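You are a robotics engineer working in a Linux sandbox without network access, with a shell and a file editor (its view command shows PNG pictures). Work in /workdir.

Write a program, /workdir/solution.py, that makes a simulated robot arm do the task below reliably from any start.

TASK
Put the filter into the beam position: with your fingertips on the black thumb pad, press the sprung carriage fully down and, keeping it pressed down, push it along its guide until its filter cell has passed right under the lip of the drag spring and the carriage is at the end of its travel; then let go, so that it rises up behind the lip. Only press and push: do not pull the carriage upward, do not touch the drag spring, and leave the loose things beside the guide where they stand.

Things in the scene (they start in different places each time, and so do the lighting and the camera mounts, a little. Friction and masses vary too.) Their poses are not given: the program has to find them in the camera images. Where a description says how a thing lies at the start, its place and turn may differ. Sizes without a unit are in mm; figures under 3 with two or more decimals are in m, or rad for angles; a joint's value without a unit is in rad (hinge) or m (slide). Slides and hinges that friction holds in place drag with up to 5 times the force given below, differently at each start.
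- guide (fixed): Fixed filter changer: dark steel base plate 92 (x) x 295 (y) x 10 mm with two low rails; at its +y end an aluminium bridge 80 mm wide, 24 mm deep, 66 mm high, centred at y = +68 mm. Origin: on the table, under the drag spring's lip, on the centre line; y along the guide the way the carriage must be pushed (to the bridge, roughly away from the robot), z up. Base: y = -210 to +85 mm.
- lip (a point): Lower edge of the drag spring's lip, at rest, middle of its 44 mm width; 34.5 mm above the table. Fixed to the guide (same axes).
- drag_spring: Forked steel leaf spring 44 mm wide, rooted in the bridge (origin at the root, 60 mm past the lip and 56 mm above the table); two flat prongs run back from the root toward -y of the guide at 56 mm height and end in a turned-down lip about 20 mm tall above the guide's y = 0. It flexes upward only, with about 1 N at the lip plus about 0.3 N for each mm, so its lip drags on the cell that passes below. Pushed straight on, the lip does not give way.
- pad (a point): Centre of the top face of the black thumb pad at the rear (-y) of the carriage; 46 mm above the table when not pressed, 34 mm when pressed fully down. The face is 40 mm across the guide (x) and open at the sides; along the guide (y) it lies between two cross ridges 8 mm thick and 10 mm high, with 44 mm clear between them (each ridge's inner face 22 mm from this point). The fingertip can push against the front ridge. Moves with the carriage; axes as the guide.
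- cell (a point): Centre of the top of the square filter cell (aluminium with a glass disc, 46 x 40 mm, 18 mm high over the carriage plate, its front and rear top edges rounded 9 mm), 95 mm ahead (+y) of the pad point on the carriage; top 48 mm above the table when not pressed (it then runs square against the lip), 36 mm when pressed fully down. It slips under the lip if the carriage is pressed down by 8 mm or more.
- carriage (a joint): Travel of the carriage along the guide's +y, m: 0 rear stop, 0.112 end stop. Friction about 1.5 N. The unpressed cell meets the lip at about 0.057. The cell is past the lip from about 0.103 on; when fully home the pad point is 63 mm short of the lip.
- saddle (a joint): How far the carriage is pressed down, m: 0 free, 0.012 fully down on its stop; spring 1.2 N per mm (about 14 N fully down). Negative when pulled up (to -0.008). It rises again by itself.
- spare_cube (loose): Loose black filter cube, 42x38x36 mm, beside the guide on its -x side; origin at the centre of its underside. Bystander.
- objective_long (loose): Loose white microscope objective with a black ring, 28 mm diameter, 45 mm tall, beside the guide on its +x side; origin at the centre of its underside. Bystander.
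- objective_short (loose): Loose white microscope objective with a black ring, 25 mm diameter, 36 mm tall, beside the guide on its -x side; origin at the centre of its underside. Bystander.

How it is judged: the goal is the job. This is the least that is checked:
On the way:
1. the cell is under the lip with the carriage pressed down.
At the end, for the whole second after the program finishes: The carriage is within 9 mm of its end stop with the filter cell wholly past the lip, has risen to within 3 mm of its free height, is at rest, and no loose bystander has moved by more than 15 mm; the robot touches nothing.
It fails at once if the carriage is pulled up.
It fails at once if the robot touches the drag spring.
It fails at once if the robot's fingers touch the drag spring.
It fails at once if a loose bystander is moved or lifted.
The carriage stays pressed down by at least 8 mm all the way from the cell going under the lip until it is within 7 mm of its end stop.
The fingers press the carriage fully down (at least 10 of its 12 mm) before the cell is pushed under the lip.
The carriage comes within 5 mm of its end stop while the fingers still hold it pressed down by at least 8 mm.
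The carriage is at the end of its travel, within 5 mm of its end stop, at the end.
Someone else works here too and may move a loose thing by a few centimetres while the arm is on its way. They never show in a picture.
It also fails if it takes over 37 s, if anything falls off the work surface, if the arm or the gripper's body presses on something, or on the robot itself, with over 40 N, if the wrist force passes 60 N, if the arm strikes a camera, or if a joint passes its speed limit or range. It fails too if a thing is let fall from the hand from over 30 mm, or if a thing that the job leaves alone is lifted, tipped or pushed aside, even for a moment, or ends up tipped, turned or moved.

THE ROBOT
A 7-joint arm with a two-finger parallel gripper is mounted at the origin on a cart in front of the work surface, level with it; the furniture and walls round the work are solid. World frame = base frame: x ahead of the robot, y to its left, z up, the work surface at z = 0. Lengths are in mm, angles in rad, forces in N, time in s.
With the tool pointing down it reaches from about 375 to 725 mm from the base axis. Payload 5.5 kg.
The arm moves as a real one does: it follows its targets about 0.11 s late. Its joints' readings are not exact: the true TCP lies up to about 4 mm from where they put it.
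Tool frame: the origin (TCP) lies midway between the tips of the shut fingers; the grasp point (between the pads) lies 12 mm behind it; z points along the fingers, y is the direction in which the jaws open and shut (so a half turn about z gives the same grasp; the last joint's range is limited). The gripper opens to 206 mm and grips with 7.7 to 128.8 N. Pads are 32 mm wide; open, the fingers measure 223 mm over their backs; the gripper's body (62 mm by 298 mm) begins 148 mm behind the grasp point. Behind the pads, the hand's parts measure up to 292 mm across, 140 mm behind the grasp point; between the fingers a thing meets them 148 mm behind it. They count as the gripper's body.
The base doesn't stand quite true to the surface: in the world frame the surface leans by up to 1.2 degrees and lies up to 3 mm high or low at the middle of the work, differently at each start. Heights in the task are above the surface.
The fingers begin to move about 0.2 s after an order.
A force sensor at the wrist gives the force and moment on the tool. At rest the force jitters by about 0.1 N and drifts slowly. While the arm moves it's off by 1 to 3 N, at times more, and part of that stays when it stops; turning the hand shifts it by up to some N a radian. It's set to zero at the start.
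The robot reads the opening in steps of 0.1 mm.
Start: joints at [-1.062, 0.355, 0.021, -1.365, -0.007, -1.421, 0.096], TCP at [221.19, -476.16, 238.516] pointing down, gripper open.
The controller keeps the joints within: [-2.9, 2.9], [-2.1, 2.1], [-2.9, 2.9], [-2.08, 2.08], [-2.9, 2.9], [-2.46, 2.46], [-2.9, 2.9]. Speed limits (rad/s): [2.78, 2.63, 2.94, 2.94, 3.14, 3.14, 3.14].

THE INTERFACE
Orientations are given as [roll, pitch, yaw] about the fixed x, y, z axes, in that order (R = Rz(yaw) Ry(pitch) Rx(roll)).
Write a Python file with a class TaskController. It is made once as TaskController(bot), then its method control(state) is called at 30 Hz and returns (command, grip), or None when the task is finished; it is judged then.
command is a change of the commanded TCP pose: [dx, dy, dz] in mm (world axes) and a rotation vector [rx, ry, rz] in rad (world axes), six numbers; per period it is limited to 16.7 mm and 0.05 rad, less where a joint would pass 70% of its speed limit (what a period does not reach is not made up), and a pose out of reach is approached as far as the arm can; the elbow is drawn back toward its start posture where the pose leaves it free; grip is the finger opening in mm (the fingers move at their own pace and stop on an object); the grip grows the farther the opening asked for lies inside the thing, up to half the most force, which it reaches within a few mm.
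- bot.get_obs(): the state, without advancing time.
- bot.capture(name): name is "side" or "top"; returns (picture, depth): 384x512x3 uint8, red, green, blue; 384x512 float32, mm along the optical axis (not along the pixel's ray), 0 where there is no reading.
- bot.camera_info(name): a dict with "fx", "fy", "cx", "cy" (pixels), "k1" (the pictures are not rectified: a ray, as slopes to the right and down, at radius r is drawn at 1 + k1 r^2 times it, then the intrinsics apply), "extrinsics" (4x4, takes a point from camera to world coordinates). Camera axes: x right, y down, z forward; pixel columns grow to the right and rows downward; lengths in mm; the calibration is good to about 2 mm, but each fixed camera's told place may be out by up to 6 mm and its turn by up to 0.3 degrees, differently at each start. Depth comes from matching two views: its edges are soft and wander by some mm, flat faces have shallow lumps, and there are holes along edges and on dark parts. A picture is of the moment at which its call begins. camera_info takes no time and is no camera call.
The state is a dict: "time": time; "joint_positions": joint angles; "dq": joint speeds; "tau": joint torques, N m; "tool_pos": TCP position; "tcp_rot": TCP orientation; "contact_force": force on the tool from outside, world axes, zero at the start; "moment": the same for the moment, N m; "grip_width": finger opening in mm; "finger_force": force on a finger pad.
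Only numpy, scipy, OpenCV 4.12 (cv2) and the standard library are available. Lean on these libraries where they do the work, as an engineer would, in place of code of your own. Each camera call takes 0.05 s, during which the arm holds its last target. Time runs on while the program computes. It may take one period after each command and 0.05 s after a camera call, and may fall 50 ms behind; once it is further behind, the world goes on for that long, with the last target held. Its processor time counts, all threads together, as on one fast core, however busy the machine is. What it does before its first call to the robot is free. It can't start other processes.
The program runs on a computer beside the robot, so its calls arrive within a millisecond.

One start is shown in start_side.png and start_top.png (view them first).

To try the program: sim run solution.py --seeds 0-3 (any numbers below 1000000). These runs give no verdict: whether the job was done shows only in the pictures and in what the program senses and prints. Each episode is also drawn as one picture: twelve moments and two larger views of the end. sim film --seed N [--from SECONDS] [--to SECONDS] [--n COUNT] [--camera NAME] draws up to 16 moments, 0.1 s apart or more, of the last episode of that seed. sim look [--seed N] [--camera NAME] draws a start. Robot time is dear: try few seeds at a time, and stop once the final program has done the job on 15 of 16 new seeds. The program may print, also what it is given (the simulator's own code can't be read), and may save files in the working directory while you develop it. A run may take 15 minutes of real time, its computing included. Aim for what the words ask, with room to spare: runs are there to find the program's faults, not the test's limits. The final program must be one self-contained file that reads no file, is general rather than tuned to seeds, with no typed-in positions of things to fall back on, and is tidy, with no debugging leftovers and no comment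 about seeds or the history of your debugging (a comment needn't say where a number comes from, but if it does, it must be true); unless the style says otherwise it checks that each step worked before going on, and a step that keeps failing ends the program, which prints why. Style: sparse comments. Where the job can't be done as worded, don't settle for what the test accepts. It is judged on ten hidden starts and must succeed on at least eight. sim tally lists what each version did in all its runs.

View /workdir/start_side.png

View /workdir/start_top.png

```bash
cd /workdir; ls -la; sim --help; sim run --help; sim look --help; nproc; python3 -c "import matplotlib"
```

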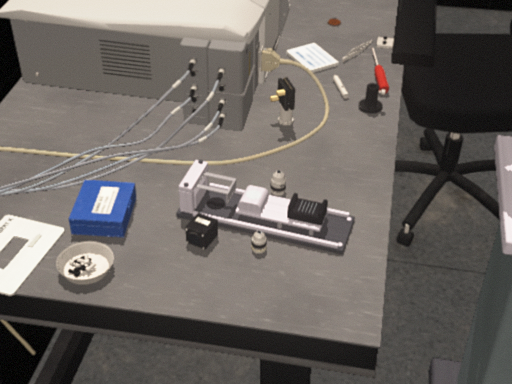

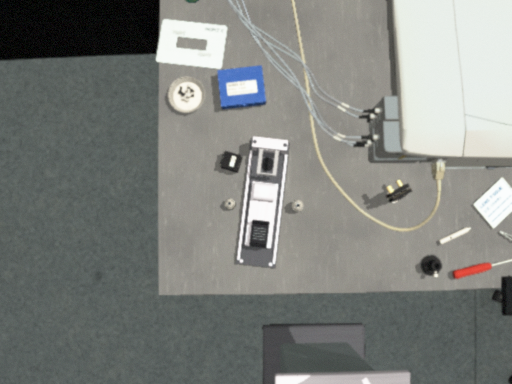

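```text
total 608
drwxr-xr-x  3 agent agent   4096 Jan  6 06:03 .
drwxr-xr-x 23 root  root    4096 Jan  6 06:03 ..
drwxr-xr-x  2 agent agent   4096 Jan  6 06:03 pics
-rw-r--r--  1 agent agent 319126 Jan  1  1970 start_side.png
-rw-r--r--  1 agent agent 287258 Jan  1  1970 start_top.png
usage: sim [-h] {run,look,film,tally} ...

positional arguments:
  {run,look,film,tally}

options:
  -h, --help            show this help message and exit
usage: sim run [-h] [--seeds SEEDS] [--film] program

positional arguments:
  program

options:
  -h, --help     show this help message and exit
  --seeds SEEDS
  --film
usage: sim look [-h] [--seed SEED] [--camera CAMERA]

options:
  -h, --help       show this help message and exit
  --seed SEED
  --camera CAMERA
4
Traceback (most recent call last):
  File "<string>", line 1, in <module>
    import matplotlib
ModuleNotFoundError: No module named 'matplotlib'
```

```bash
cd /workdir; mkdir -p data; cat > probe.py <<'E'
import numpy as np, pickle, os, time
class TaskController:
    def __init__(s, bot):
        d={'obs':bot.get_obs()}
        for n in ('top','side'):
            d[n]=[bot.capture(n) for _ in range(3)]; d[n+'_info']=bot.camera_info(n)
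        k=len(os.listdir('data'))
        pickle.dump(d,open(f'data/p{time.time_ns()}.pkl','wb'))
        print(d['obs'],d['top_info'],d['side_info'])
    def control(s,state): return None
E
sim run probe.py --seeds 0-5; ls data pics
```

```text
seed 0: ran (1.6 s)
  peaks (forces smoothed over 0.04 s; joint_speed as a share of its limit): {'wrist_N': 0.08, 'joint_speed': 0.0}
  printed:
    {'time': 0.0, 'joint_positions': array([-1.06150067,  0.35516865,  0.0212697 , -1.36592732, -0.00733064,
           -1.42151819,  0.09551063]), 'dq': array([-7.64068270e-04, -2.87591488e-04, -7.48082411e-04, -1.61764083e-05,
            3.24110754e-04,  1.16089188e-03, -1.03511065e-04]), 'tau': array([-5.05544278e-01, -7.25680301e+01, -3.67100770e+00,  3.80752247e+01,
           -2.21042647e+00,  1.09472027e-01,  2.12300142e-02]), 'tool_pos': array([ 221.04607401, -475.77480143,  238.10474674]), 'tcp_rot': array([-3.14153538e+00,  9.53427745e-04, -1.13597153e+00]), 'contact_force': array([0., 0., 0.]), 'moment': array([-0.0016267 , -0.00105221, -0.00244682]), 'finger_force': 0.0, 'grip_width': 205.547} {'fx': 600.9811429710248, 'fy': 600.9811429710248, 'cx': 247.46625011493646, 'cy': 191.46643188563138, 'k1': -0.18830451896083392, 'extrinsics': array([[ 2.67708670e-03, -9.97101743e-01,  7.60325435e-02,
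             4.63354228e+02],
           [-9.99951685e-01, -1.95007069e-03,  9.63453856e-03,
             2.13655863e+02],
           [-9.45834635e-03, -7.60546625e-02, -9.97058789e-01,
             1.37826820e+03],
           [ 0.00000000e+00,  0.00000000e+00,  0.00000000e+00,
             1.00000000e+00]])} {'fx': 792.4353970151172, 'fy': 792.4353970151172, 'cx': 262.50046242496563, 'cy': 200.83299053479124, 'k1': 0.17216813290074467, 'extrinsics': array([[-9.89240425e-01, -8.28404398e-02,  1.20585417e-01,
             3.83263893e+02],
           [-1.45858567e-01,  6.22367058e-01, -7.69015295e-01,
             1.21945527e+03],
           [-1.13428257e-02, -7.78329433e-01, -6.27753641e-01,
             9.00879268e+02],
           [ 0.00000000e+00,  0.00000000e+00,  0.00000000e+00,
             1.00000000e+00]])}
seed 1: ran (1.6 s)
  peaks (forces smoothed over 0.04 s; joint_speed as a share of its limit): {'wrist_N': 0.09, 'joint_speed': 0.0}
  printed:
    {'time': 0.0, 'joint_positions': array([-1.06150822,  0.35517574,  0.02125054, -1.36593322, -0.00733288,
           -1.42149979,  0.09549723]), 'dq': array([-0.00062731, -0.00017357,  0.00076181,  0.00057372,  0.0005426 ,
            0.00049193,  0.00032414]), 'tau': array([ 8.39119642e-01, -7.27934307e+01, -3.05921714e+00,  3.80602524e+01,
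           -2.04959319e+00,  9.91217953e-02,  2.05704575e-02]), 'tool_pos': array([ 221.03411993, -475.78391445,  238.099964  ]), 'tcp_rot': array([-3.14154355e+00,  9.47345236e-04, -1.13598327e+00]), 'contact_force': array([0., 0., 0.]), 'moment': array([ 0.00241454, -0.00552436,  0.00163444]), 'finger_force': 0.0, 'grip_width': 205.547} {'fx': 600.9811429710248, 'fy': 600.9811429710248, 'cx': 247.46625011493646, 'cy': 191.46643188563138, 'k1': -0.18830451896083392, 'extrinsics': array([[-1.91891187e-02, -9.99193687e-01,  3.52668812e-02,
             4.85366511e+02],
           [-9.99791214e-01,  1.89289751e-02, -7.69560104e-03,
             2.19809608e+02],
           [ 7.02183006e-03, -3.54071898e-02, -9.99348300e-01,
             1.37212935e+03],
           [ 0.00000000e+00,  0.00000000e+00,  0.00000000e+00,
             1.00000000e+00]])} {'fx': 792.4353970151172, 'fy': 792.4353970151172, 'cx': 262.50046242496563, 'cy': 200.83299053479124, 'k1': 0.17216813290074467, 'extrinsics': array([[-9.91635952e-01, -8.95822005e-02,  9.29148442e-02,
             4.15624572e+02],
           [-1.28605629e-01,  6.25038551e-01, -7.69926881e-01,
             1.23541104e+03],
           [ 1.08963847e-02, -7.75436548e-01, -6.31331474e-01,
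             9.11202770e+02],
           [ 0.00000000e+00,  0.00000000e+00,  0.00000000e+00,
             1.00000000e+00]])}
seed 2: ran (1.6 s)
  peaks (forces smoothed over 0.04 s; joint_speed as a share of its limit): {'wrist_N': 0.09, 'joint_speed': 0.0}
  printed:
    {'time': 0.0, 'joint_positions': array([-1.0614813 ,  0.35517504,  0.02126689, -1.36592792, -0.00733495,
           -1.4214948 ,  0.09550159]), 'dq': array([ 5.20674979e-04,  2.81385934e-04,  3.91491353e-04, -4.76031025e-04,
            2.93276070e-04, -2.54589281e-04,  2.25101444e-05]), 'tau': array([-8.17807993e-01, -7.25181102e+01, -3.83606374e+00,  3.80784220e+01,
           -2.23690828e+00,  1.10627173e-01, -3.49443083e-03]), 'tool_pos': array([ 221.05722369, -475.78063127,  238.10158354]), 'tcp_rot': array([-3.14153889e+00,  9.36633371e-04, -1.13594510e+00]), 'contact_force': array([0., 0., 0.]), 'moment': array([ 0.00060809,  0.00317247, -0.00172784]), 'finger_force': 0.0, 'grip_width': 205.547} {'fx': 600.9811429710248, 'fy': 600.9811429710248, 'cx': 247.46625011493646, 'cy': 191.46643188563138, 'k1': -0.18830451896083392, 'extrinsics': array([[-2.93542773e-02, -9.96585064e-01,  7.71786067e-02,
             4.44000962e+02],
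           [-9.99389088e-01,  3.07265459e-02,  1.66532199e-02,
             1.91365554e+02],
           [-1.89677822e-02, -7.66426142e-02, -9.96878194e-01,
             1.39872831e+03],
           [ 0.00000000e+00,  0.00000000e+00,  0.00000000e+00,
             1.00000000e+00]])} {'fx': 792.4353970151172, 'fy': 792.4353970151172, 'cx': 262.50046242496563, 'cy': 200.83299053479124, 'k1': 0.17216813290074467, 'extrinsics': array([[-9.89263815e-01, -7.34055670e-02,  1.26367427e-01,
             4.02408647e+02],
           [-1.43903563e-01,  6.40014553e-01, -7.54766942e-01,
             1.21671124e+03],
           [-2.54728973e-02, -7.64848347e-01, -6.43706561e-01,
             9.18068861e+02],
           [ 0.00000000e+00,  0.00000000e+00,  0.00000000e+00,
             1.00000000e+00]])}
seed 3: ran (1.6 s)
  peaks (forces smoothed over 0.04 s; joint_speed as a share of its limit): {'wrist_N': 0.04, 'joint_speed': 0.0}
  printed:
    {'time': 0.0, 'joint_positions': array([-1.06148339,  0.35517907,  0.02126758, -1.36593069, -0.00731637,
           -1.42150044,  0.09550372]), 'dq': array([ 1.26476460e-04,  5.39717132e-04, -2.39977571e-04, -1.98073830e-04,
           -2.82019607e-04, -2.33559472e-05,  3.90904014e-05]), 'tau': array([-1.18626752e+00, -7.39415665e+01, -4.29090737e+00,  2.88040260e+01,
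           -2.30146990e+00,  1.99781774e-02,  2.57633314e-02]), 'tool_pos': array([ 221.06168396, -475.77261151,  238.0972727 ]), 'tcp_rot': array([-3.14152147e+00,  9.50791484e-04, -1.13595142e+00]), 'contact_force': array([0., 0., 0.]), 'moment': array([-0.00160698, -0.002234  , -0.00341617]), 'finger_force': 0.0, 'grip_width': 205.547} {'fx': 600.9811429710248, 'fy': 600.9811429710248, 'cx': 247.46625011493646, 'cy': 191.46643188563138, 'k1': -0.18830451896083392, 'extrinsics': array([[-1.23844629e-02, -9.96765297e-01,  7.94076094e-02,
             4.36527085e+02],
           [-9.99880622e-01,  1.30786178e-02,  8.22752169e-03,
             2.02338199e+02],
           [-9.23944987e-03, -7.92962364e-02, -9.96808276e-01,
             1.39031753e+03],
           [ 0.00000000e+00,  0.00000000e+00,  0.00000000e+00,
             1.00000000e+00]])} {'fx': 792.4353970151172, 'fy': 792.4353970151172, 'cx': 262.50046242496563, 'cy': 200.83299053479124, 'k1': 0.17216813290074467, 'extrinsics': array([[-9.82288388e-01, -1.20330903e-01,  1.43631458e-01,
             3.64669637e+02],
           [-1.87372336e-01,  6.26459288e-01, -7.56597891e-01,
             1.22171244e+03],
           [ 1.06284629e-03, -7.70109885e-01, -6.37910367e-01,
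             9.01759888e+02],
           [ 0.00000000e+00,  0.00000000e+00,  0.00000000e+00,
             1.00000000e+00]])}
seed 4: ran (1.6 s)
  peaks (forces smoothed over 0.04 s; joint_speed as a share of its limit): {'wrist_N': 0.08, 'joint_speed': 0.0}
  printed:
    {'time': 0.0, 'joint_positions': array([-1.06150544,  0.35517777,  0.02125546, -1.36592158, -0.00733097,
           -1.42150267,  0.09548901]), 'dq': array([-0.00025607, -0.00039384, -0.00042958,  0.00013858,  0.00028019,
           -0.00032968, -0.00012247]), 'tau': array([ 7.30698961e-01, -7.32697739e+01, -3.22688663e+00,  3.79794133e+01,
           -2.09356533e+00,  9.01240107e-02, -9.40753729e-03]), 'tool_pos': array([ 221.04102793, -475.7860841 ,  238.10274912]), 'tcp_rot': array([-3.14153928e+00,  9.40953865e-04, -1.13596803e+00]), 'contact_force': array([0., 0., 0.]), 'moment': array([ 0.00634525, -0.00455743,  0.00681408]), 'finger_force': 0.0, 'grip_width': 205.547} {'fx': 600.9811429710248, 'fy': 600.9811429710248, 'cx': 247.46625011493646, 'cy': 191.46643188563138, 'k1': -0.18830451896083392, 'extrinsics': array([[-3.28030527e-02, -9.97231175e-01,  6.67378634e-02,
             4.80928678e+02],
           [-9.99411824e-01,  3.20602230e-02, -1.21715736e-02,
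             2.21345186e+02],
           [ 9.99824185e-03, -6.70978746e-02, -9.97696302e-01,
             1.37145422e+03],
           [ 0.00000000e+00,  0.00000000e+00,  0.00000000e+00,
             1.00000000e+00]])} {'fx': 792.4353970151172, 'fy': 792.4353970151172, 'cx': 262.50046242496563, 'cy': 200.83299053479124, 'k1': 0.17216813290074467, 'extrinsics': array([[-9.82741973e-01, -1.39179978e-01,  1.21848876e-01,
             4.00271314e+02],
           [-1.81784652e-01,  6.04699021e-01, -7.75431128e-01,
             1.23890048e+03],
           [ 3.42425914e-02, -7.84198972e-01, -6.19563893e-01,
             9.11844421e+02],
           [ 0.00000000e+00,  0.00000000e+00,  0.00000000e+00,
             1.00000000e+00]])}
seed 5: ran (1.66 s, 0.06 s of it while the program computed)
  peaks (forces smoothed over 0.04 s; joint_speed as a share of its limit): {'wrist_N': 0.08, 'joint_speed': 0.0}
  printed:
    {'time': 0.0, 'joint_positions': array([-1.06148766,  0.3551659 ,  0.02126162, -1.3659407 , -0.00732512,
           -1.42151414,  0.09548701]), 'dq': array([-3.44492063e-04, -6.51173742e-04,  1.19692797e-04,  3.70751167e-05,
            4.81091341e-04, -9.72675363e-04, -4.46048465e-04]), 'tau': array([-7.72029906e-01, -7.20743373e+01, -3.70867595e+00,  3.81203856e+01,
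           -2.24207859e+00,  1.38748705e-01,  3.04801068e-02]), 'tool_pos': array([ 221.04782769, -475.76753471,  238.10139661]), 'tcp_rot': array([-3.14153340e+00,  9.60278895e-04, -1.13594319e+00]), 'contact_force': array([0., 0., 0.]), 'moment': array([-0.00053625,  0.00143536,  0.0023009 ]), 'finger_force': 0.0, 'grip_width': 205.547} {'fx': 600.9811429710248, 'fy': 600.9811429710248, 'cx': 247.46625011493646, 'cy': 191.46643188563138, 'k1': -0.18830451896083392, 'extrinsics': array([[-1.98579562e-02, -9.96260152e-01,  8.40914406e-02,
             4.39783897e+02],
           [-9.99692026e-01,  2.10374580e-02,  1.31635355e-02,
             1.92688027e+02],
           [-1.48833760e-02, -8.38041417e-02, -9.96371091e-01,
             1.39664501e+03],
           [ 0.00000000e+00,  0.00000000e+00,  0.00000000e+00,
             1.00000000e+00]])} {'fx': 792.4353970151172, 'fy': 792.4353970151172, 'cx': 262.50046242496563, 'cy': 200.83299053479124, 'k1': 0.17216813290074467, 'extrinsics': array([[-9.92574852e-01, -6.44225430e-02,  1.03174119e-01,
             4.11828053e+02],
           [-1.20201978e-01,  6.49344854e-01, -7.50934581e-01,
             1.20868166e+03],
           [-1.86184680e-02, -7.57760514e-01, -6.52267089e-01,
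             9.12404935e+02],
           [ 0.00000000e+00,  0.00000000e+00,  0.00000000e+00,
             1.00000000e+00]])}
6 run
data:
p1799215480713721480.pkl
p1799215480776608119.pkl
p1799215481372937407.pkl
p1799215481630124278.pkl
p1799215491035957915.pkl
p1799215493123888363.pkl

pics:
```

```bash
cd /workdir; cat > viz.py <<'E'
import numpy as np,cv2,pickle,glob
def cloud(dep,inf):
    K=np.array([[inf['fx'],0,inf['cx']],[0,inf['fy'],inf['cy']],[0,0,1]])
    v,u=np.indices(dep.shape)
    r=cv2.undistortPoints(np.stack([u,v],-1).reshape(-1,1,2).astype(np.float32),K,np.array([inf['k1'],0,0,0])).reshape(*dep.shape,2)
    P=np.dstack([r*dep[...,None],dep]);E=inf['extrinsics']
    return P@E[:3,:3].T+E[:3,3]
if __name__=='__main__':
  for cam,sl in (('top',np.s_[110:310,180:350]),('side',np.s_[130:290,150:400])):
    rows=[]
    for f in sorted(glob.glob('data/p*.pkl')):
        d=pickle.load(open(f,'rb'));im,dep=d[cam][0]
        z=cloud(dep,d[cam+'_info'])[...,2]
        c=cv2.applyColorMap(np.clip((z+10)*3,0,255).astype(np.uint8),cv2.COLORMAP_TURBO);c[dep==0]=0
        rows.append(cv2.resize(np.hstack([im[sl][...,::-1],c[sl]]),None,fx=2,fy=2,interpolation=cv2.INTER_NEAREST))
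    cv2.imwrite(cam+'.png',np.vstack([np.hstack(rows[i:i+2]) for i in (0,2,4)]))
E
python3 viz.py
```

View /workdir/top.png

View /workdir/side.png

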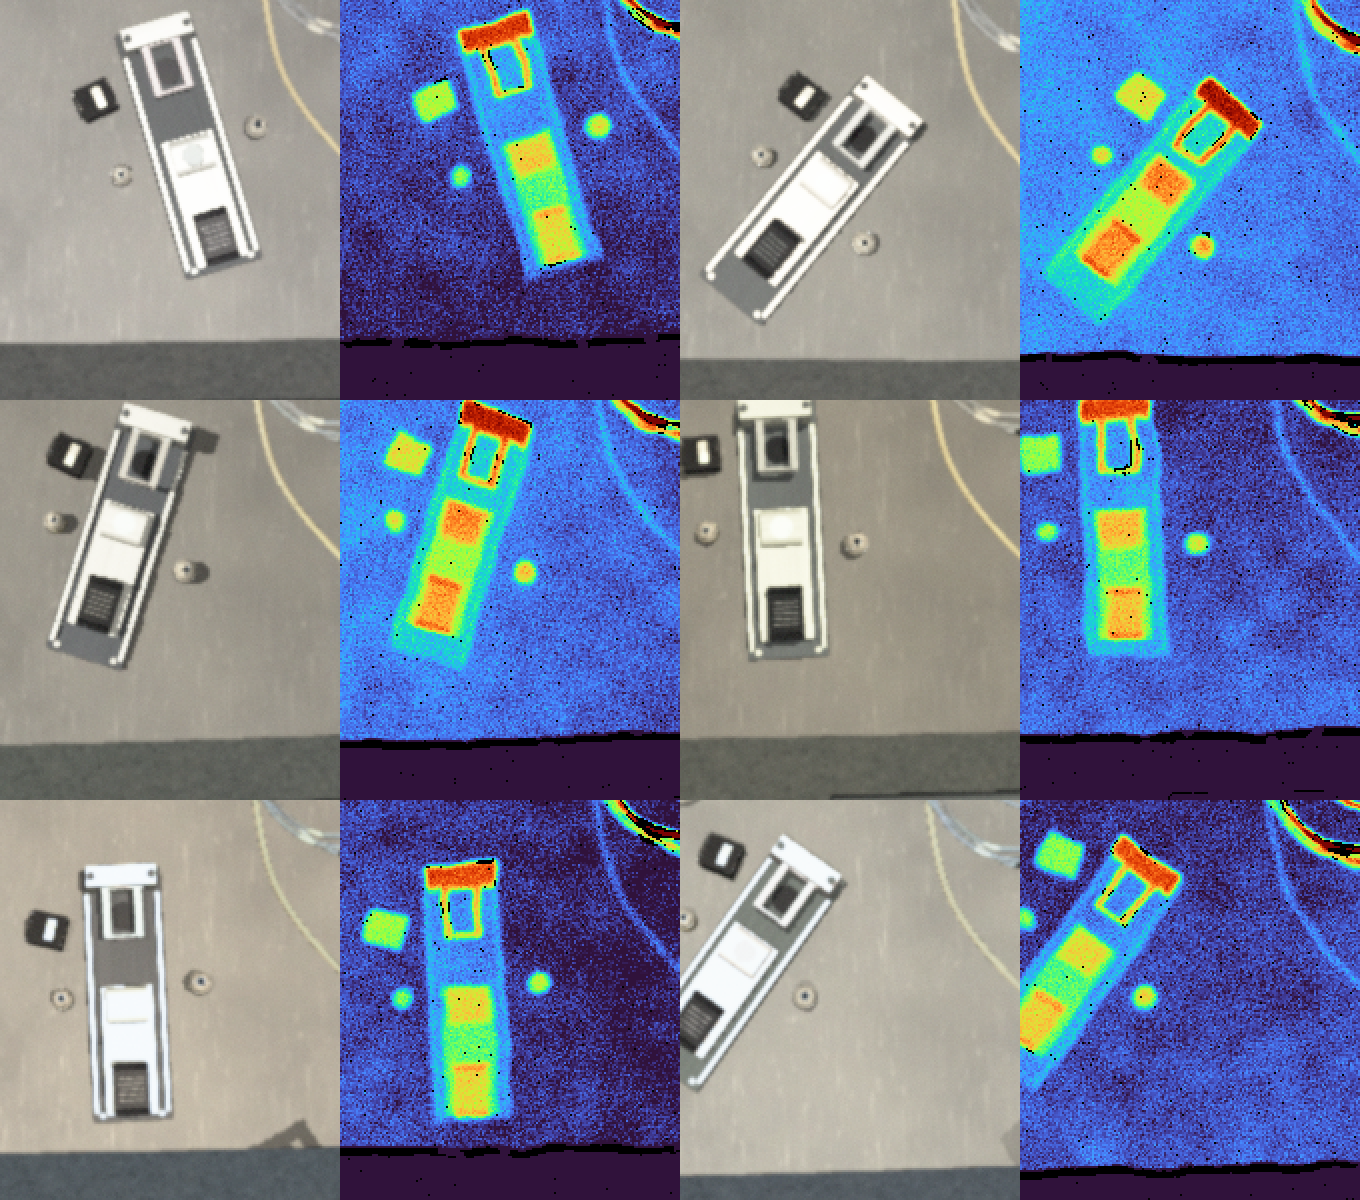

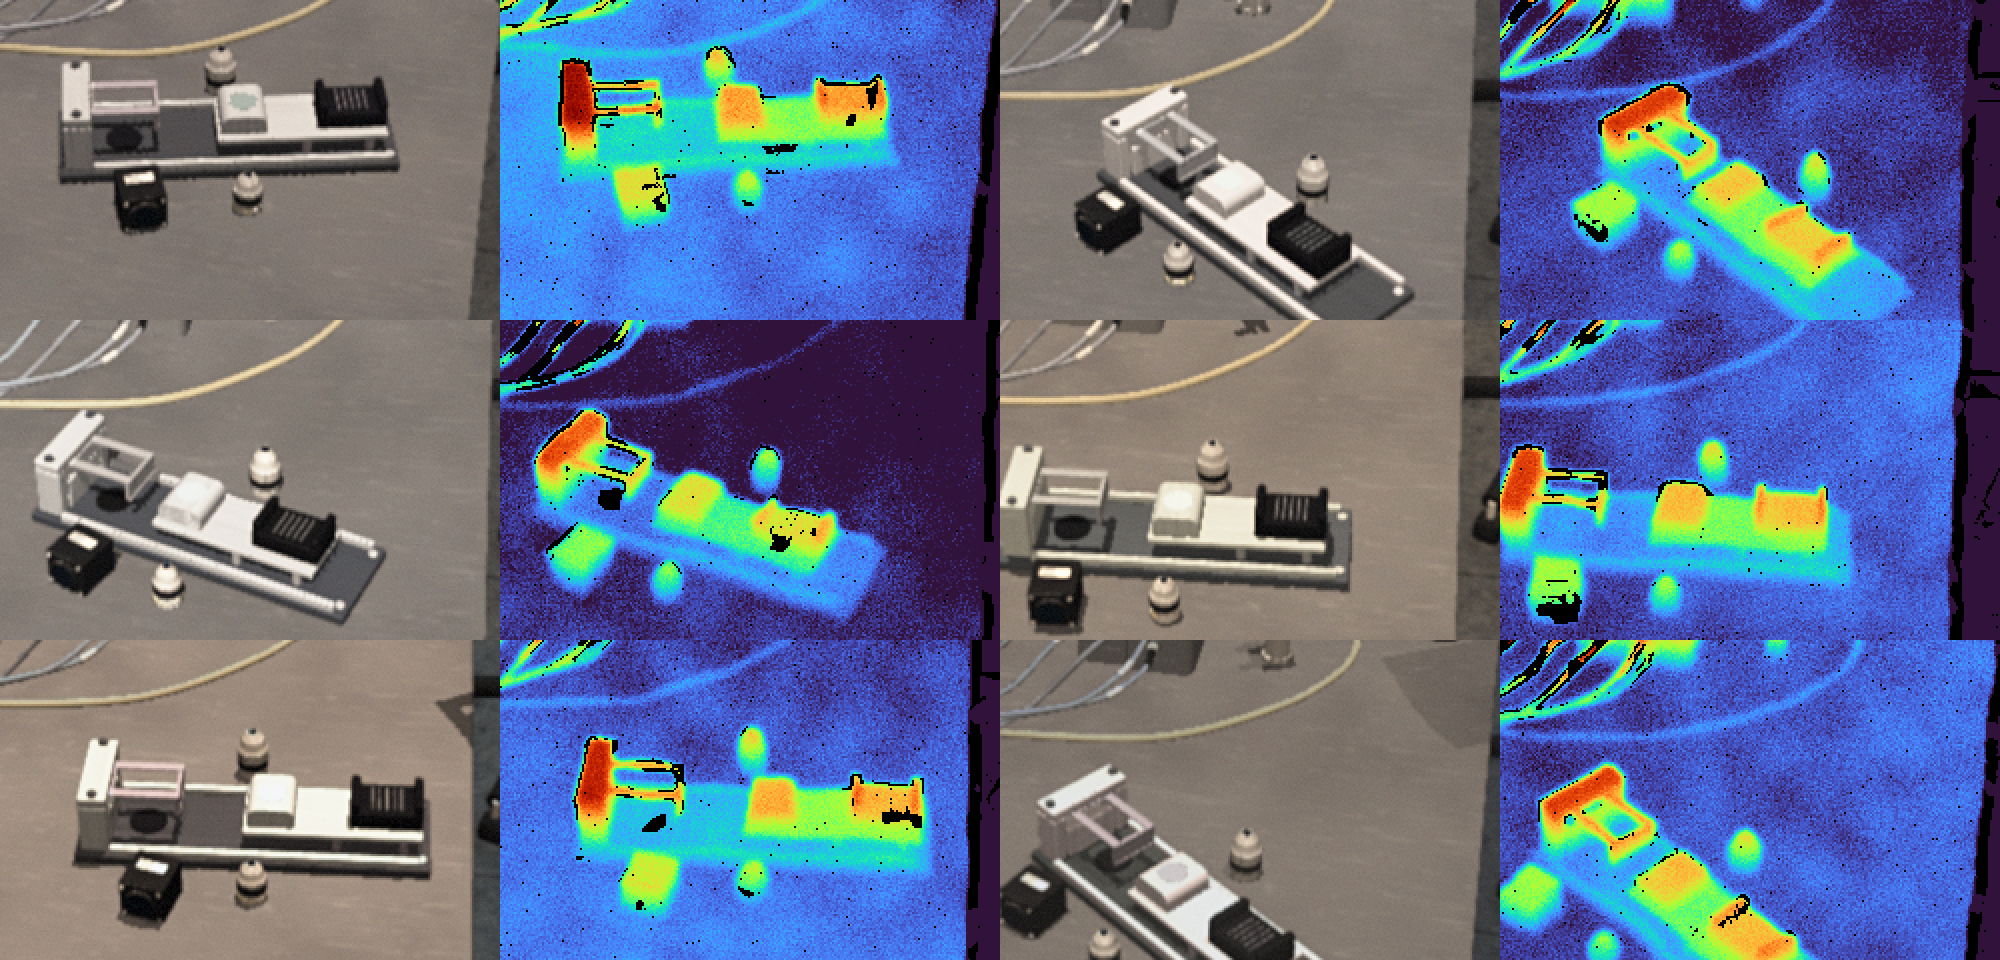

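```bash
cd /workdir; cat > viz2.py <<'E'
from viz import *
from scipy.optimize import least_squares
np.set_printoptions(precision=3,suppress=True,linewidth=200)
fs=sorted(glob.glob('data/p*.pkl'))
for f in fs:
    d=pickle.load(open(f,'rb'))
    for cam in ('top','side'):
        im,dep=d[cam][0];P=cloud(dep,d[cam+'_info'])
        m=(dep>0)&(abs(P[...,2])<25)&(P[...,0]>330)&(P[...,0]<800)&(P[...,1]>-100)&(P[...,1]<450)
        Q=P[m][::5];A=np.c_[Q[:,0]-520,Q[:,1]-200,np.ones(len(Q))]
        r=least_squares(lambda p:A@p-Q[:,2],np.zeros(3),loss='cauchy',f_scale=2)
        dd=(d[cam][1][1]-dep)[m]
        print(cam,np.degrees(r.x[:2]),r.x[2],np.median(abs(r.fun)),np.median(abs(dd)))
d=pickle.load(open(fs[0],'rb'));im,dep=d['top'][0];P=cloud(dep,d['top_info'])
o=np.zeros((500,700,3),np.uint8)
Q=P[dep>0];Q=Q[np.argsort(Q[:,2])]
c=cv2.applyColorMap(np.clip(Q[:,2],0,255).astype(np.uint8)[:,None],cv2.COLORMAP_TURBO)[:,0]
for q,k in zip(Q,c): cv2.circle(o,(int((700-q[1])/2),int((1000-q[0])/2)),1,k.tolist(),-1)
cv2.imwrite('o.png',o)
for x in range(300,900,50): print(x,[int(Q[(abs(Q[:,0]-x)<25)&(abs(Q[:,1]-y)<25),2].max(initial=-1)) for y in range(500,-450,-50)])
E
python3 viz2.py
```

```text
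top [1.25  0.002] -4.902466575014727 2.5064087619004156 2.942505
side [ 1.324 -0.089] 2.165610288610181 2.0522869136049398 2.9553223
top [-0.037  0.659] 4.624439153042239 2.453831066700703 2.91333
side [-0.18   0.619] -4.134230550868623 2.1241300945215627 2.9797363
top [0.381 0.877] 2.453459923802043 2.6327216988648203 2.989563
side [0.554 0.851] -8.997290934844383 2.2037366579777977 3.064087
top [-0.91   0.137] -1.9571650369493256 2.5015668559178588 2.9351196
side [-0.822 -0.457] -1.914656227678971 2.0952676694606915 3.086792
top [-0.156  0.97 ] -5.411768086824266 2.6100984663473428 3.0378418
side [0.176 0.992] 0.6594936267924919 2.092756083767121 2.9962769
top [-0.704 -0.092] -3.4111249960222527 2.5020198159471048 2.9239502
side [-0.668 -0.178] -1.4715855358514818 2.184541017956378 3.0511475
300 [-1, -1, -1, -1, -1, -1, -1, -1, -1, -1, -1, -1, -1, -1, -1, -1, -1, -1, 32]
350 [-1, -1, 0, 3, 1, -1, -1, 0, 1, 0, 2, 0, 0, 0, 0, 15, 16, 0, 33]
400 [-1, -1, 0, 0, 2, 0, 1, 11, 3, 0, 1, 0, 2, 0, 43, 39, 18, 19, 3]
450 [-1, -1, 3, 2, 3, 4, 1, 50, 50, 10, 3, 2, 0, 2, 2, 10, 13, 0, 3]
500 [-1, -1, 3, 4, 4, 27, 16, 54, 50, 4, 5, 4, 7, 16, 63, 16, 10, 10, 10]
550 [-1, -1, 7, 4, 3, 35, 37, 52, 38, 19, 8, 11, 85, 84, 77, 44, 6, 12, 12]
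600 [-1, -1, 7, 5, 37, 42, 51, 38, 41, 47, 12, 4, 80, 80, 107, 90, 3, 9, 13]
650 [-1, -1, 6, 8, 28, 41, 62, 51, 7, 12, 8, 177, 204, 207, 210, 212, 203, 201, 110]
700 [-1, -1, 7, 6, 9, 61, 71, 69, 7, 74, 109, 179, 209, 214, 214, 215, 210, 208, -1]
750 [-1, -1, 12, 12, 13, 9, 12, 19, 7, 70, 126, 152, 209, 213, 212, 215, 210, 208, -1]
800 [-1, -1, 20, 22, 33, 43, 45, 37, 33, 95, 97, 33, 205, 209, 210, 212, 207, 205, -1]
850 [-1, -1, 22, 19, 41, 43, 48, 25, 33, 62, 10, 10, 203, 206, 205, 205, 203, 200, -1]
```

```bash
cd /workdir; cat > perc.py <<'E'
import cv2
import numpy as np
from scipy.optimize import least_squares
from scipy.special import expit
from scipy.spatial.transform import Rotation

PAD_Y, CELL_Y, TRAVEL = -175.0, -80.0, 112.0
GUIDE = [(0, -62.5, 92, 295, 10), (0, 68, 80, 24, 66), (18, 28, 7, 56, 56), (-18, 28, 7, 56, 56)]
CARRIAGE = [(0, -132, 54, 150, 30), (0, CELL_Y, 46, 38, 48), (0, PAD_Y, 40, 60, 46),
            (0, PAD_Y + 26, 40, 8, 56), (0, PAD_Y - 26, 40, 8, 56)]

def relief(x, y, travel, soft=1.5):
    h = np.zeros(np.shape(x))
    for boxes, shift in ((GUIDE[:1], 0), (CARRIAGE, travel), (GUIDE[1:], 0)):
        for bx, by, sx, sy, top in boxes:
            w = expit((sx / 2 - abs(x - bx)) / soft) * expit((sy / 2 - abs(y - by - shift)) / soft)
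            h += w * (top - h)
    return h

def to_guide(xy, pose):
    c, s = np.cos(pose[2]), np.sin(pose[2])
    d = xy - pose[:2]
    return d[..., 0] * s - d[..., 1] * c, d[..., 0] * c + d[..., 1] * s

def fit_table(P):
    Q = P[(abs(P[:, 2]) < 25)]
    Q = Q[::max(1, len(Q)//4000)]
    A = np.c_[Q[:, :2], np.ones(len(Q))]
    keep = np.ones(len(Q), bool)
    for tol in (12, 8, 5, 4, 4):
        p = np.linalg.lstsq(A[keep], Q[keep, 2], rcond=None)[0]
        keep = abs(A @ p - Q[:, 2]) < tol
    return p

def search(xy, h):
    cell = 5.0
    lo = xy.min(0); ij = ((xy - lo) / cell).astype(int); shape = ij.max(0) + 1
    k = np.ravel_multi_index(ij.T, shape)
    grid = (np.bincount(k, np.clip(h,0,80), shape.prod()) / np.maximum(np.bincount(k, minlength=shape.prod()), 1)).reshape(shape).astype(np.float32)
    n = 34
    grid = cv2.copyMakeBorder(grid, n, n, n, n, cv2.BORDER_CONSTANT)
    off = np.stack(np.meshgrid(*[np.arange(-n, n + 1) * cell] * 2, indexing='ij'), -1)
    best = (np.inf,)
    for yaw in np.radians(np.arange(-90, 91, 6)):
        x, y = to_guide(off, np.array([0, 0, yaw])); y = y - 62
        mask = ((abs(x) < 56) & (abs(y + 62) < 158)).astype(np.float32)
        t = relief(x, y, 22, 3).astype(np.float32) * mask
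        cost = cv2.matchTemplate(grid * grid, mask, cv2.TM_CCORR) - 2 * cv2.matchTemplate(grid, t, cv2.TM_CCORR) + (t * t).sum()
        v, _, (j, i), _ = cv2.minMaxLoc(cost)
        if v < best[0]:
            best = (v, *(lo + (np.array([i, j]) + .5) * cell + 62 * np.array([np.cos(yaw), np.sin(yaw)])), yaw, 22.)
    return np.array(best[1:])

def refine(xy, h, pose):
    for soft in (4, 1.5):
        x, y = to_guide(xy, pose)
        m = (abs(x) < 56) & (y > -225) & (y < 98)
        a, b = xy[m], h[m]
        r = least_squares(lambda p: relief(*to_guide(a, p), p[3], soft) - b, pose, loss='soft_l1', f_scale=4, x_scale=[1, 1, .01, 1], max_nfev=15, ftol=1e-4)
        pose = r.x
    return pose, np.mean(abs(r.fun))
E
cat > viz3.py <<'E'
from viz import *
from perc import *
import time
np.set_printoptions(precision=3,suppress=True,linewidth=200)
rows=[]
for f in sorted(glob.glob('data/p*.pkl')):
    d=pickle.load(open(f,'rb'));row=[]
    for cam in ('top','side'):
        t=time.time()
        D=np.array([x[1] for x in d[cam]]);dep=D.sum(0)/np.maximum((D>0).sum(0),1);im=d[cam][0][0];inf=d[cam+'_info']
        P=cloud(dep,inf);r=np.hypot(P[...,0],P[...,1]);P=P[(dep>0)&(r>300)&(r<900)&(P[...,2]>-30)]
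        p=fit_table(P);h=P[:,2]-P[:,:2]@p[:2]-p[2]
        if cam=='top':pose=search(P[:,:2],h)
        pose,e=refine(P[:,:2],h,pose);print(cam,pose,e,p[:2]@pose[:2]+p[2],time.time()-t)
        gx,gy=np.meshgrid(np.arange(-60,60,.5),np.arange(100,-230,-.5))
        c,s=np.cos(pose[2]),np.sin(pose[2]);X=pose[0]+gx*s+gy*c;Y=pose[1]-gx*c+gy*s
        W=np.dstack([X,Y,X*p[0]+Y*p[1]+p[2]+46]);E=inf['extrinsics'];C=(W-E[:3,3])@E[:3,:3];q=C[...,:2]/C[...,2:];q*=1+inf['k1']*(q**2).sum(-1,keepdims=True)
        u=(q[...,0]*inf['fx']+inf['cx']).astype('f');v=(q[...,1]*inf['fy']+inf['cy']).astype('f')
        o=cv2.remap(im[...,::-1].copy(),u,v,cv2.INTER_CUBIC)
        for bx,by,sx,sy,_ in CARRIAGE[1:3]:
            by+=pose[3];cv2.rectangle(o,(int((bx-sx/2+60)*2),int((100-by-sy/2)*2)),(int((bx+sx/2+60)*2),int((100-by+sy/2)*2)),(0,0,255))
        row.append(o)
    rows.append(np.hstack(row))
cv2.imwrite('o.png',np.vstack([np.hstack(rows[:3]),np.hstack(rows[3:6])]))
E
python3 viz3.py
```

View /workdir/o.png

```text
top [626.882 169.288   0.27    4.687] 3.3812357925532006 -2.9895102978274117 0.2714974880218506
side [624.97  172.76    0.265   5.312] 7.259188840830375 4.426424526150688 0.18793869018554688
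top [575.364 190.282  -0.687  39.358] 3.278098274907214 4.485361150439429 0.1894233226776123
side [569.19  193.187  -0.687  41.932] 7.584142623684139 -4.710843507783213 0.1411609649658203
top [643.349 210.355  -0.325  29.968] 3.718526600174031 2.8766720762606237 0.1862480640411377
side [646.715 211.11   -0.329  30.206] 7.522477301936856 -7.9869332017984895 0.11639595031738281
top [638.814 249.455   0.034  15.189] 3.465423186073285 -4.109994960137557 0.20055770874023438
side [641.007 235.716   0.019  14.967] 7.3183947511806675 -4.338297783578164 0.1494436264038086
top [585.833 224.245   0.031   1.957] 3.4156475847713463 -5.415318156416413 0.183974027633667
side [587.297 224.554   0.03    1.842] 7.032490511126924 1.0239681235976237 0.16681456565856934
top [625.403 254.374  -0.645  30.734] 3.5269426408188065 -5.363860821751475 0.20816969871520996
side [631.651 249.696  -0.655  31.21 ] 7.38424948909059 -3.085190036304005 0.15344524383544922
```

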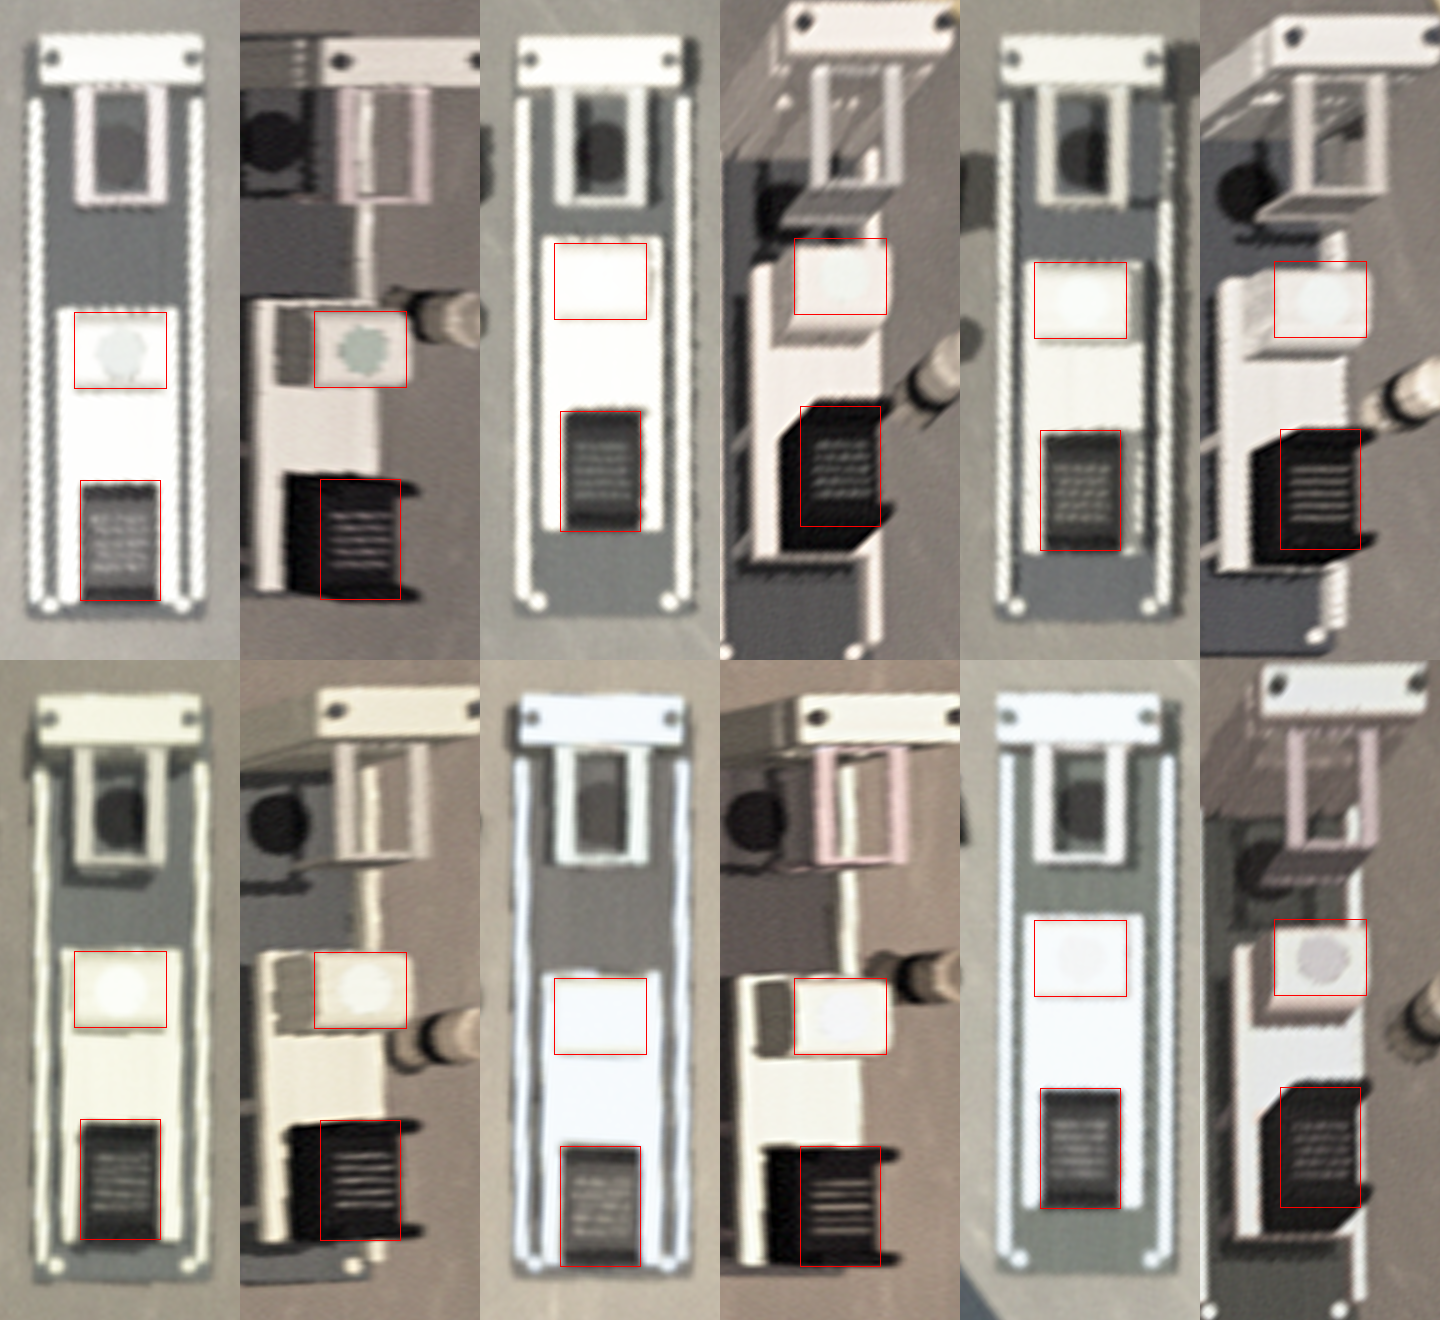

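```bash
cd /workdir; sed -i 's/(0, -132, 54, 150, 30)/(0, -131, 60, 148, 30)/' perc.py; cat perc.py > probe2.py; sed -n '2,6p' viz.py >> probe2.py; cat >> probe2.py <<'E'
import pickle
np.set_printoptions(precision=2,suppress=True,linewidth=200)
class TaskController:
    def __init__(s,bot):
        s.bot=bot;s.st=bot.get_obs();s.p=s.st['tool_pos'].copy();s.yaw=s.st['tcp_rot'][2];s.g=s.run();s.log=[]
    def control(s,st):
        s.st=st;s.log.append((st,s.p.copy()));return next(s.g,None)
    def step(s,p,yaw=None):
        yaw=s.yaw if yaw is None else yaw
        c=np.r_[p-s.p,0,0,yaw-s.yaw];s.p=p.copy();s.yaw=yaw;return c,0
    def move(s,p,yaw,T):
        a=np.array([np.hypot(*s.p[:2]),np.arctan2(s.p[1],s.p[0]),s.p[2],s.yaw]);b=np.array([np.hypot(*p[:2]),np.arctan2(p[1],p[0]),p[2],yaw])
        n=int(T*30)
        for i in range(1,n+1):
            t=i/n;q=a+(b-a)*t*t*(3-2*t);yield s.step(np.array([q[0]*np.cos(q[1]),q[0]*np.sin(q[1]),q[2]]),q[3])
    def wait(s,T):
        for i in range(int(T*30)):yield s.step(s.p)
    def run(s):
        poses=[];d={}
        for cam in ('top','side'):
            D=np.array([s.bot.capture(cam)[1] for _ in range(3)]);dep=D.sum(0)/np.maximum((D>0).sum(0),1);inf=d[cam+'_info']=s.bot.camera_info(cam)
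            P=cloud(dep,inf);r=np.hypot(P[...,0],P[...,1]);P=P[(dep>0)&(r>300)&(r<900)&(P[...,2]>-30)]
            p=fit_table(P);h=P[:,2]-P[:,:2]@p[:2]-p[2]
            if cam=='top':pose=search(P[:,:2],h)
            pose,e=refine(P[:,:2],h,pose);poses.append((pose,p))
        d['poses']=poses
        pose=np.mean([q[0] for q in poses],0);pl=np.mean([q[1] for q in poses],0)
        u=np.array([np.cos(pose[2]),np.sin(pose[2]),0]);pad=np.r_[pose[:2],0]+u*(PAD_Y+pose[3]);pad[2]=pl@[*pad[:2],1]+46
        az=np.arctan2(pad[1],pad[0]);yaw=az+(pose[2]+np.pi/2-az+np.pi/2)%np.pi-np.pi/2
        print(poses,pad,yaw,s.st['time'])
        yield from s.move(np.r_[pad[:2],240],yaw,4)
        yield from s.move(pad+[0,0,35],yaw,1.5)
        yield from s.wait(.6)
        for cam in ('top','side'):d[cam]=[s.bot.capture(cam) for _ in range(3)]
        d['obs']=s.st
        f0=s.st['contact_force'];print(s.p,s.st,f0)
        i=0
        while s.st['contact_force'][2]-f0[2]<19 and s.p[2]>pad[2]-30:
            yield s.step(s.p-[0,0,.6 if s.p[2]>pad[2]+12 else .25]);i+=1
            if i%4==0:print(s.p-pad,s.st['tool_pos']-pad,s.st['contact_force']-f0)
        for i in range(5):
            yield from s.wait(.11);print('h',s.p-pad,s.st['tool_pos']-pad,s.st['contact_force']-f0)
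        d['pressed']=s.bot.capture('side')
        yield from s.move(pad+[0,0,35],yaw,1.5)
        pickle.dump(d,open(f'data/h{int(pad[0])}.pkl','wb'))
E
sed -i 's/^    P=np.dstack/    P=np.dstack/' probe2.py; python3 - <<'E'
s=open('probe2.py').read()
s=s.replace("import pickle\n","    return P@E[:3,:3].T+E[:3,3]\nimport pickle\n") if "return P@E" not in s else s
open('probe2.py','w').write(s)
E
grep -n -A7 "def cloud" probe2.py; sim run probe2.py --seeds 1
```

```text
62:def cloud(dep,inf):
63-    K=np.array([[inf['fx'],0,inf['cx']],[0,inf['fy'],inf['cy']],[0,0,1]])
64-    v,u=np.indices(dep.shape)
65-    r=cv2.undistortPoints(np.stack([u,v],-1).reshape(-1,1,2).astype(np.float32),K,np.array([inf['k1'],0,0,0])).reshape(*dep.shape,2)
66-    P=np.dstack([r*dep[...,None],dep]);E=inf['extrinsics']
67-    return P@E[:3,:3].T+E[:3,3]
68-import pickle
69-np.set_printoptions(precision=2,suppress=True,linewidth=200)
seed 1: ran (15.37 s, 0.62 s of it while the program computed)
  peaks (forces smoothed over 0.04 s; joint_speed as a share of its limit): {'wrist_N': 33.12, 'joint_speed': 0.16}
  printed:
    [(array([638.81, 249.48,   0.03,  15.04]), array([-0.02,  0.  ,  6.59])), (array([641.19, 235.87,   0.03,  14.72]), array([-0.02, -0.  ,  7.27]))] [479.96 237.79  44.6 ] 1.6013275707680745 0.0
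    [479.96 237.79  79.6 ] {'time': 7.0167, 'joint_positions': array([ 0.43,  0.46,  0.17, -1.66, -0.09, -1.03, -0.98]), 'dq': array([ 0.05,  0.02, -0.07,  0.02,  0.03, -0.  , -0.03]), 'tau': array([ 17.47, -38.62, -16.74,  34.79,   3.16,   4.27,  -0.51]), 'tool_pos': array([480.14, 237.42,  80.02]), 'tcp_rot': array([ 3.14, -0.  ,  1.6 ]), 'contact_force': array([-0.55,  1.71,  0.09]), 'moment': array([-0.03,  0.01,  0.01]), 'finger_force': 0.0, 'grip_width': 0.428} [-0.55  1.71  0.09]
    [ 0.   0.  32.6] [-0.05 -0.15 34.97] [-0.23 -0.05  0.56]
    [ 0.   0.  30.2] [ 0.32 -0.29 32.66] [-0.41 -0.11  0.11]
    [ 0.   0.  27.8] [ 0.38 -0.6  29.95] [-0.   -0.18  0.26]
    [ 0.   0.  25.4] [ 0.48 -0.03 27.65] [-0.55  0.32 -0.1 ]
    [ 0.  0. 23.] [ 0.84  0.19 25.52] [-0.27 -0.18  0.51]
    [ 0.   0.  20.6] [ 1.22  0.28 23.32] [-0.08  0.07  0.29]
    [ 0.   0.  18.2] [ 1.58  0.49 21.11] [-0.54  0.03 -0.04]
    [ 0.   0.  15.8] [ 1.41  0.37 18.6 ] [-0.3  -0.2   0.67]
    [ 0.   0.  13.4] [ 0.52 -0.15 15.73] [-0.58  0.    0.1 ]
    [ 0.    0.   11.35] [ 0.28 -0.3  13.19] [-0.42  0.09  0.03]
    [ 0.    0.   10.35] [ 0.04 -0.45 11.32] [-0.03 -0.05 -0.28]
    [0.   0.   9.35] [-0.26 -0.62 10.25] [-0.61  0.1   0.05]
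    [0.   0.   8.35] [-0.52 -0.78  9.19] [ 0.07 -0.09 -0.19]
    [0.   0.   7.35] [-0.81 -0.97  8.01] [-0.06 -0.08  0.23]
    [0.   0.   6.35] [-1.07 -1.11  6.84] [-0.15  0.07 -0.15]
    [0.   0.   5.35] [-1.27 -1.24  5.74] [-0.34  0.13  0.03]
    [0.   0.   4.35] [-0.86 -0.99  4.96] [-0.26  0.23  0.38]
    [0.   0.   3.35] [-0.11 -0.54  4.34] [ 0.03 -0.06  0.32]
    [0.   0.   2.35] [ 0.03 -0.45  3.42] [-0.28 -0.11  0.33]
    [0.   0.   1.35] [ 0.03 -0.45  2.42] [-0.22  0.09 -0.17]
    [0.   0.   0.35] [ 0.1  -0.41  1.45] [-0.11 -0.26  0.15]
    [ 0.    0.   -0.65] [ 0.12 -0.39  0.48] [-0.23 -0.18  0.91]
    [ 0.    0.   -1.65] [ 0.11 -0.4  -0.49] [-0.6  -0.31  1.9 ]
    [ 0.    0.   -2.65] [ 0.09 -0.39 -1.45] [-1.26 -0.64  3.06]
    [ 0.    0.   -3.65] [ 0.09 -0.39 -2.41] [-2.23 -0.58  4.14]
    [ 0.    0.   -4.65] [ 0.08 -0.38 -3.39] [-3.44 -0.48  5.12]
    [ 0.    0.   -5.65] [ 0.07 -0.37 -4.33] [-4.03 -1.03  6.61]
    [ 0.    0.   -6.65] [ 0.07 -0.37 -5.25] [-5.25 -1.38  7.68]
    [ 0.    0.   -7.65] [ 0.05 -0.37 -6.16] [-6.   -1.71  8.67]
    [ 0.    0.   -8.65] [ 0.05 -0.36 -7.07] [-6.7  -1.74  9.73]
    [ 0.    0.   -9.65] [ 0.27 -0.35 -7.94] [-6.54 -2.68 10.52]
    [  0.     0.   -10.65] [ 0.5  -0.34 -8.8 ] [-6.63 -2.84 11.69]
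    [  0.     0.   -11.65] [ 0.75 -0.3  -9.65] [-6.54 -3.66 12.67]
    [  0.     0.   -12.65] [  1.02  -0.3  -10.5 ] [-6.78 -3.76 13.87]
    [  0.     0.   -13.65] [  1.29  -0.28 -11.34] [-6.33 -4.49 14.51]
    h [  0.    0.  -13.9] [  1.84  -0.29 -11.84] [-6.1  -3.17 30.24]
    h [  0.    0.  -13.9] [  1.89  -0.29 -11.81] [-5.41 -3.07 29.49]
    h [  0.    0.  -13.9] [  1.89  -0.3  -11.76] [-4.65 -2.95 27.37]
    h [  0.    0.  -13.9] [  1.87  -0.32 -11.82] [-3.91 -2.41 29.53]
    h [  0.    0.  -13.9] [  1.84  -0.35 -11.93] [-3.36 -1.4  33.54]
seed 1 drawn, picture: /workdir/pics/film_7_1.png
1 run
```

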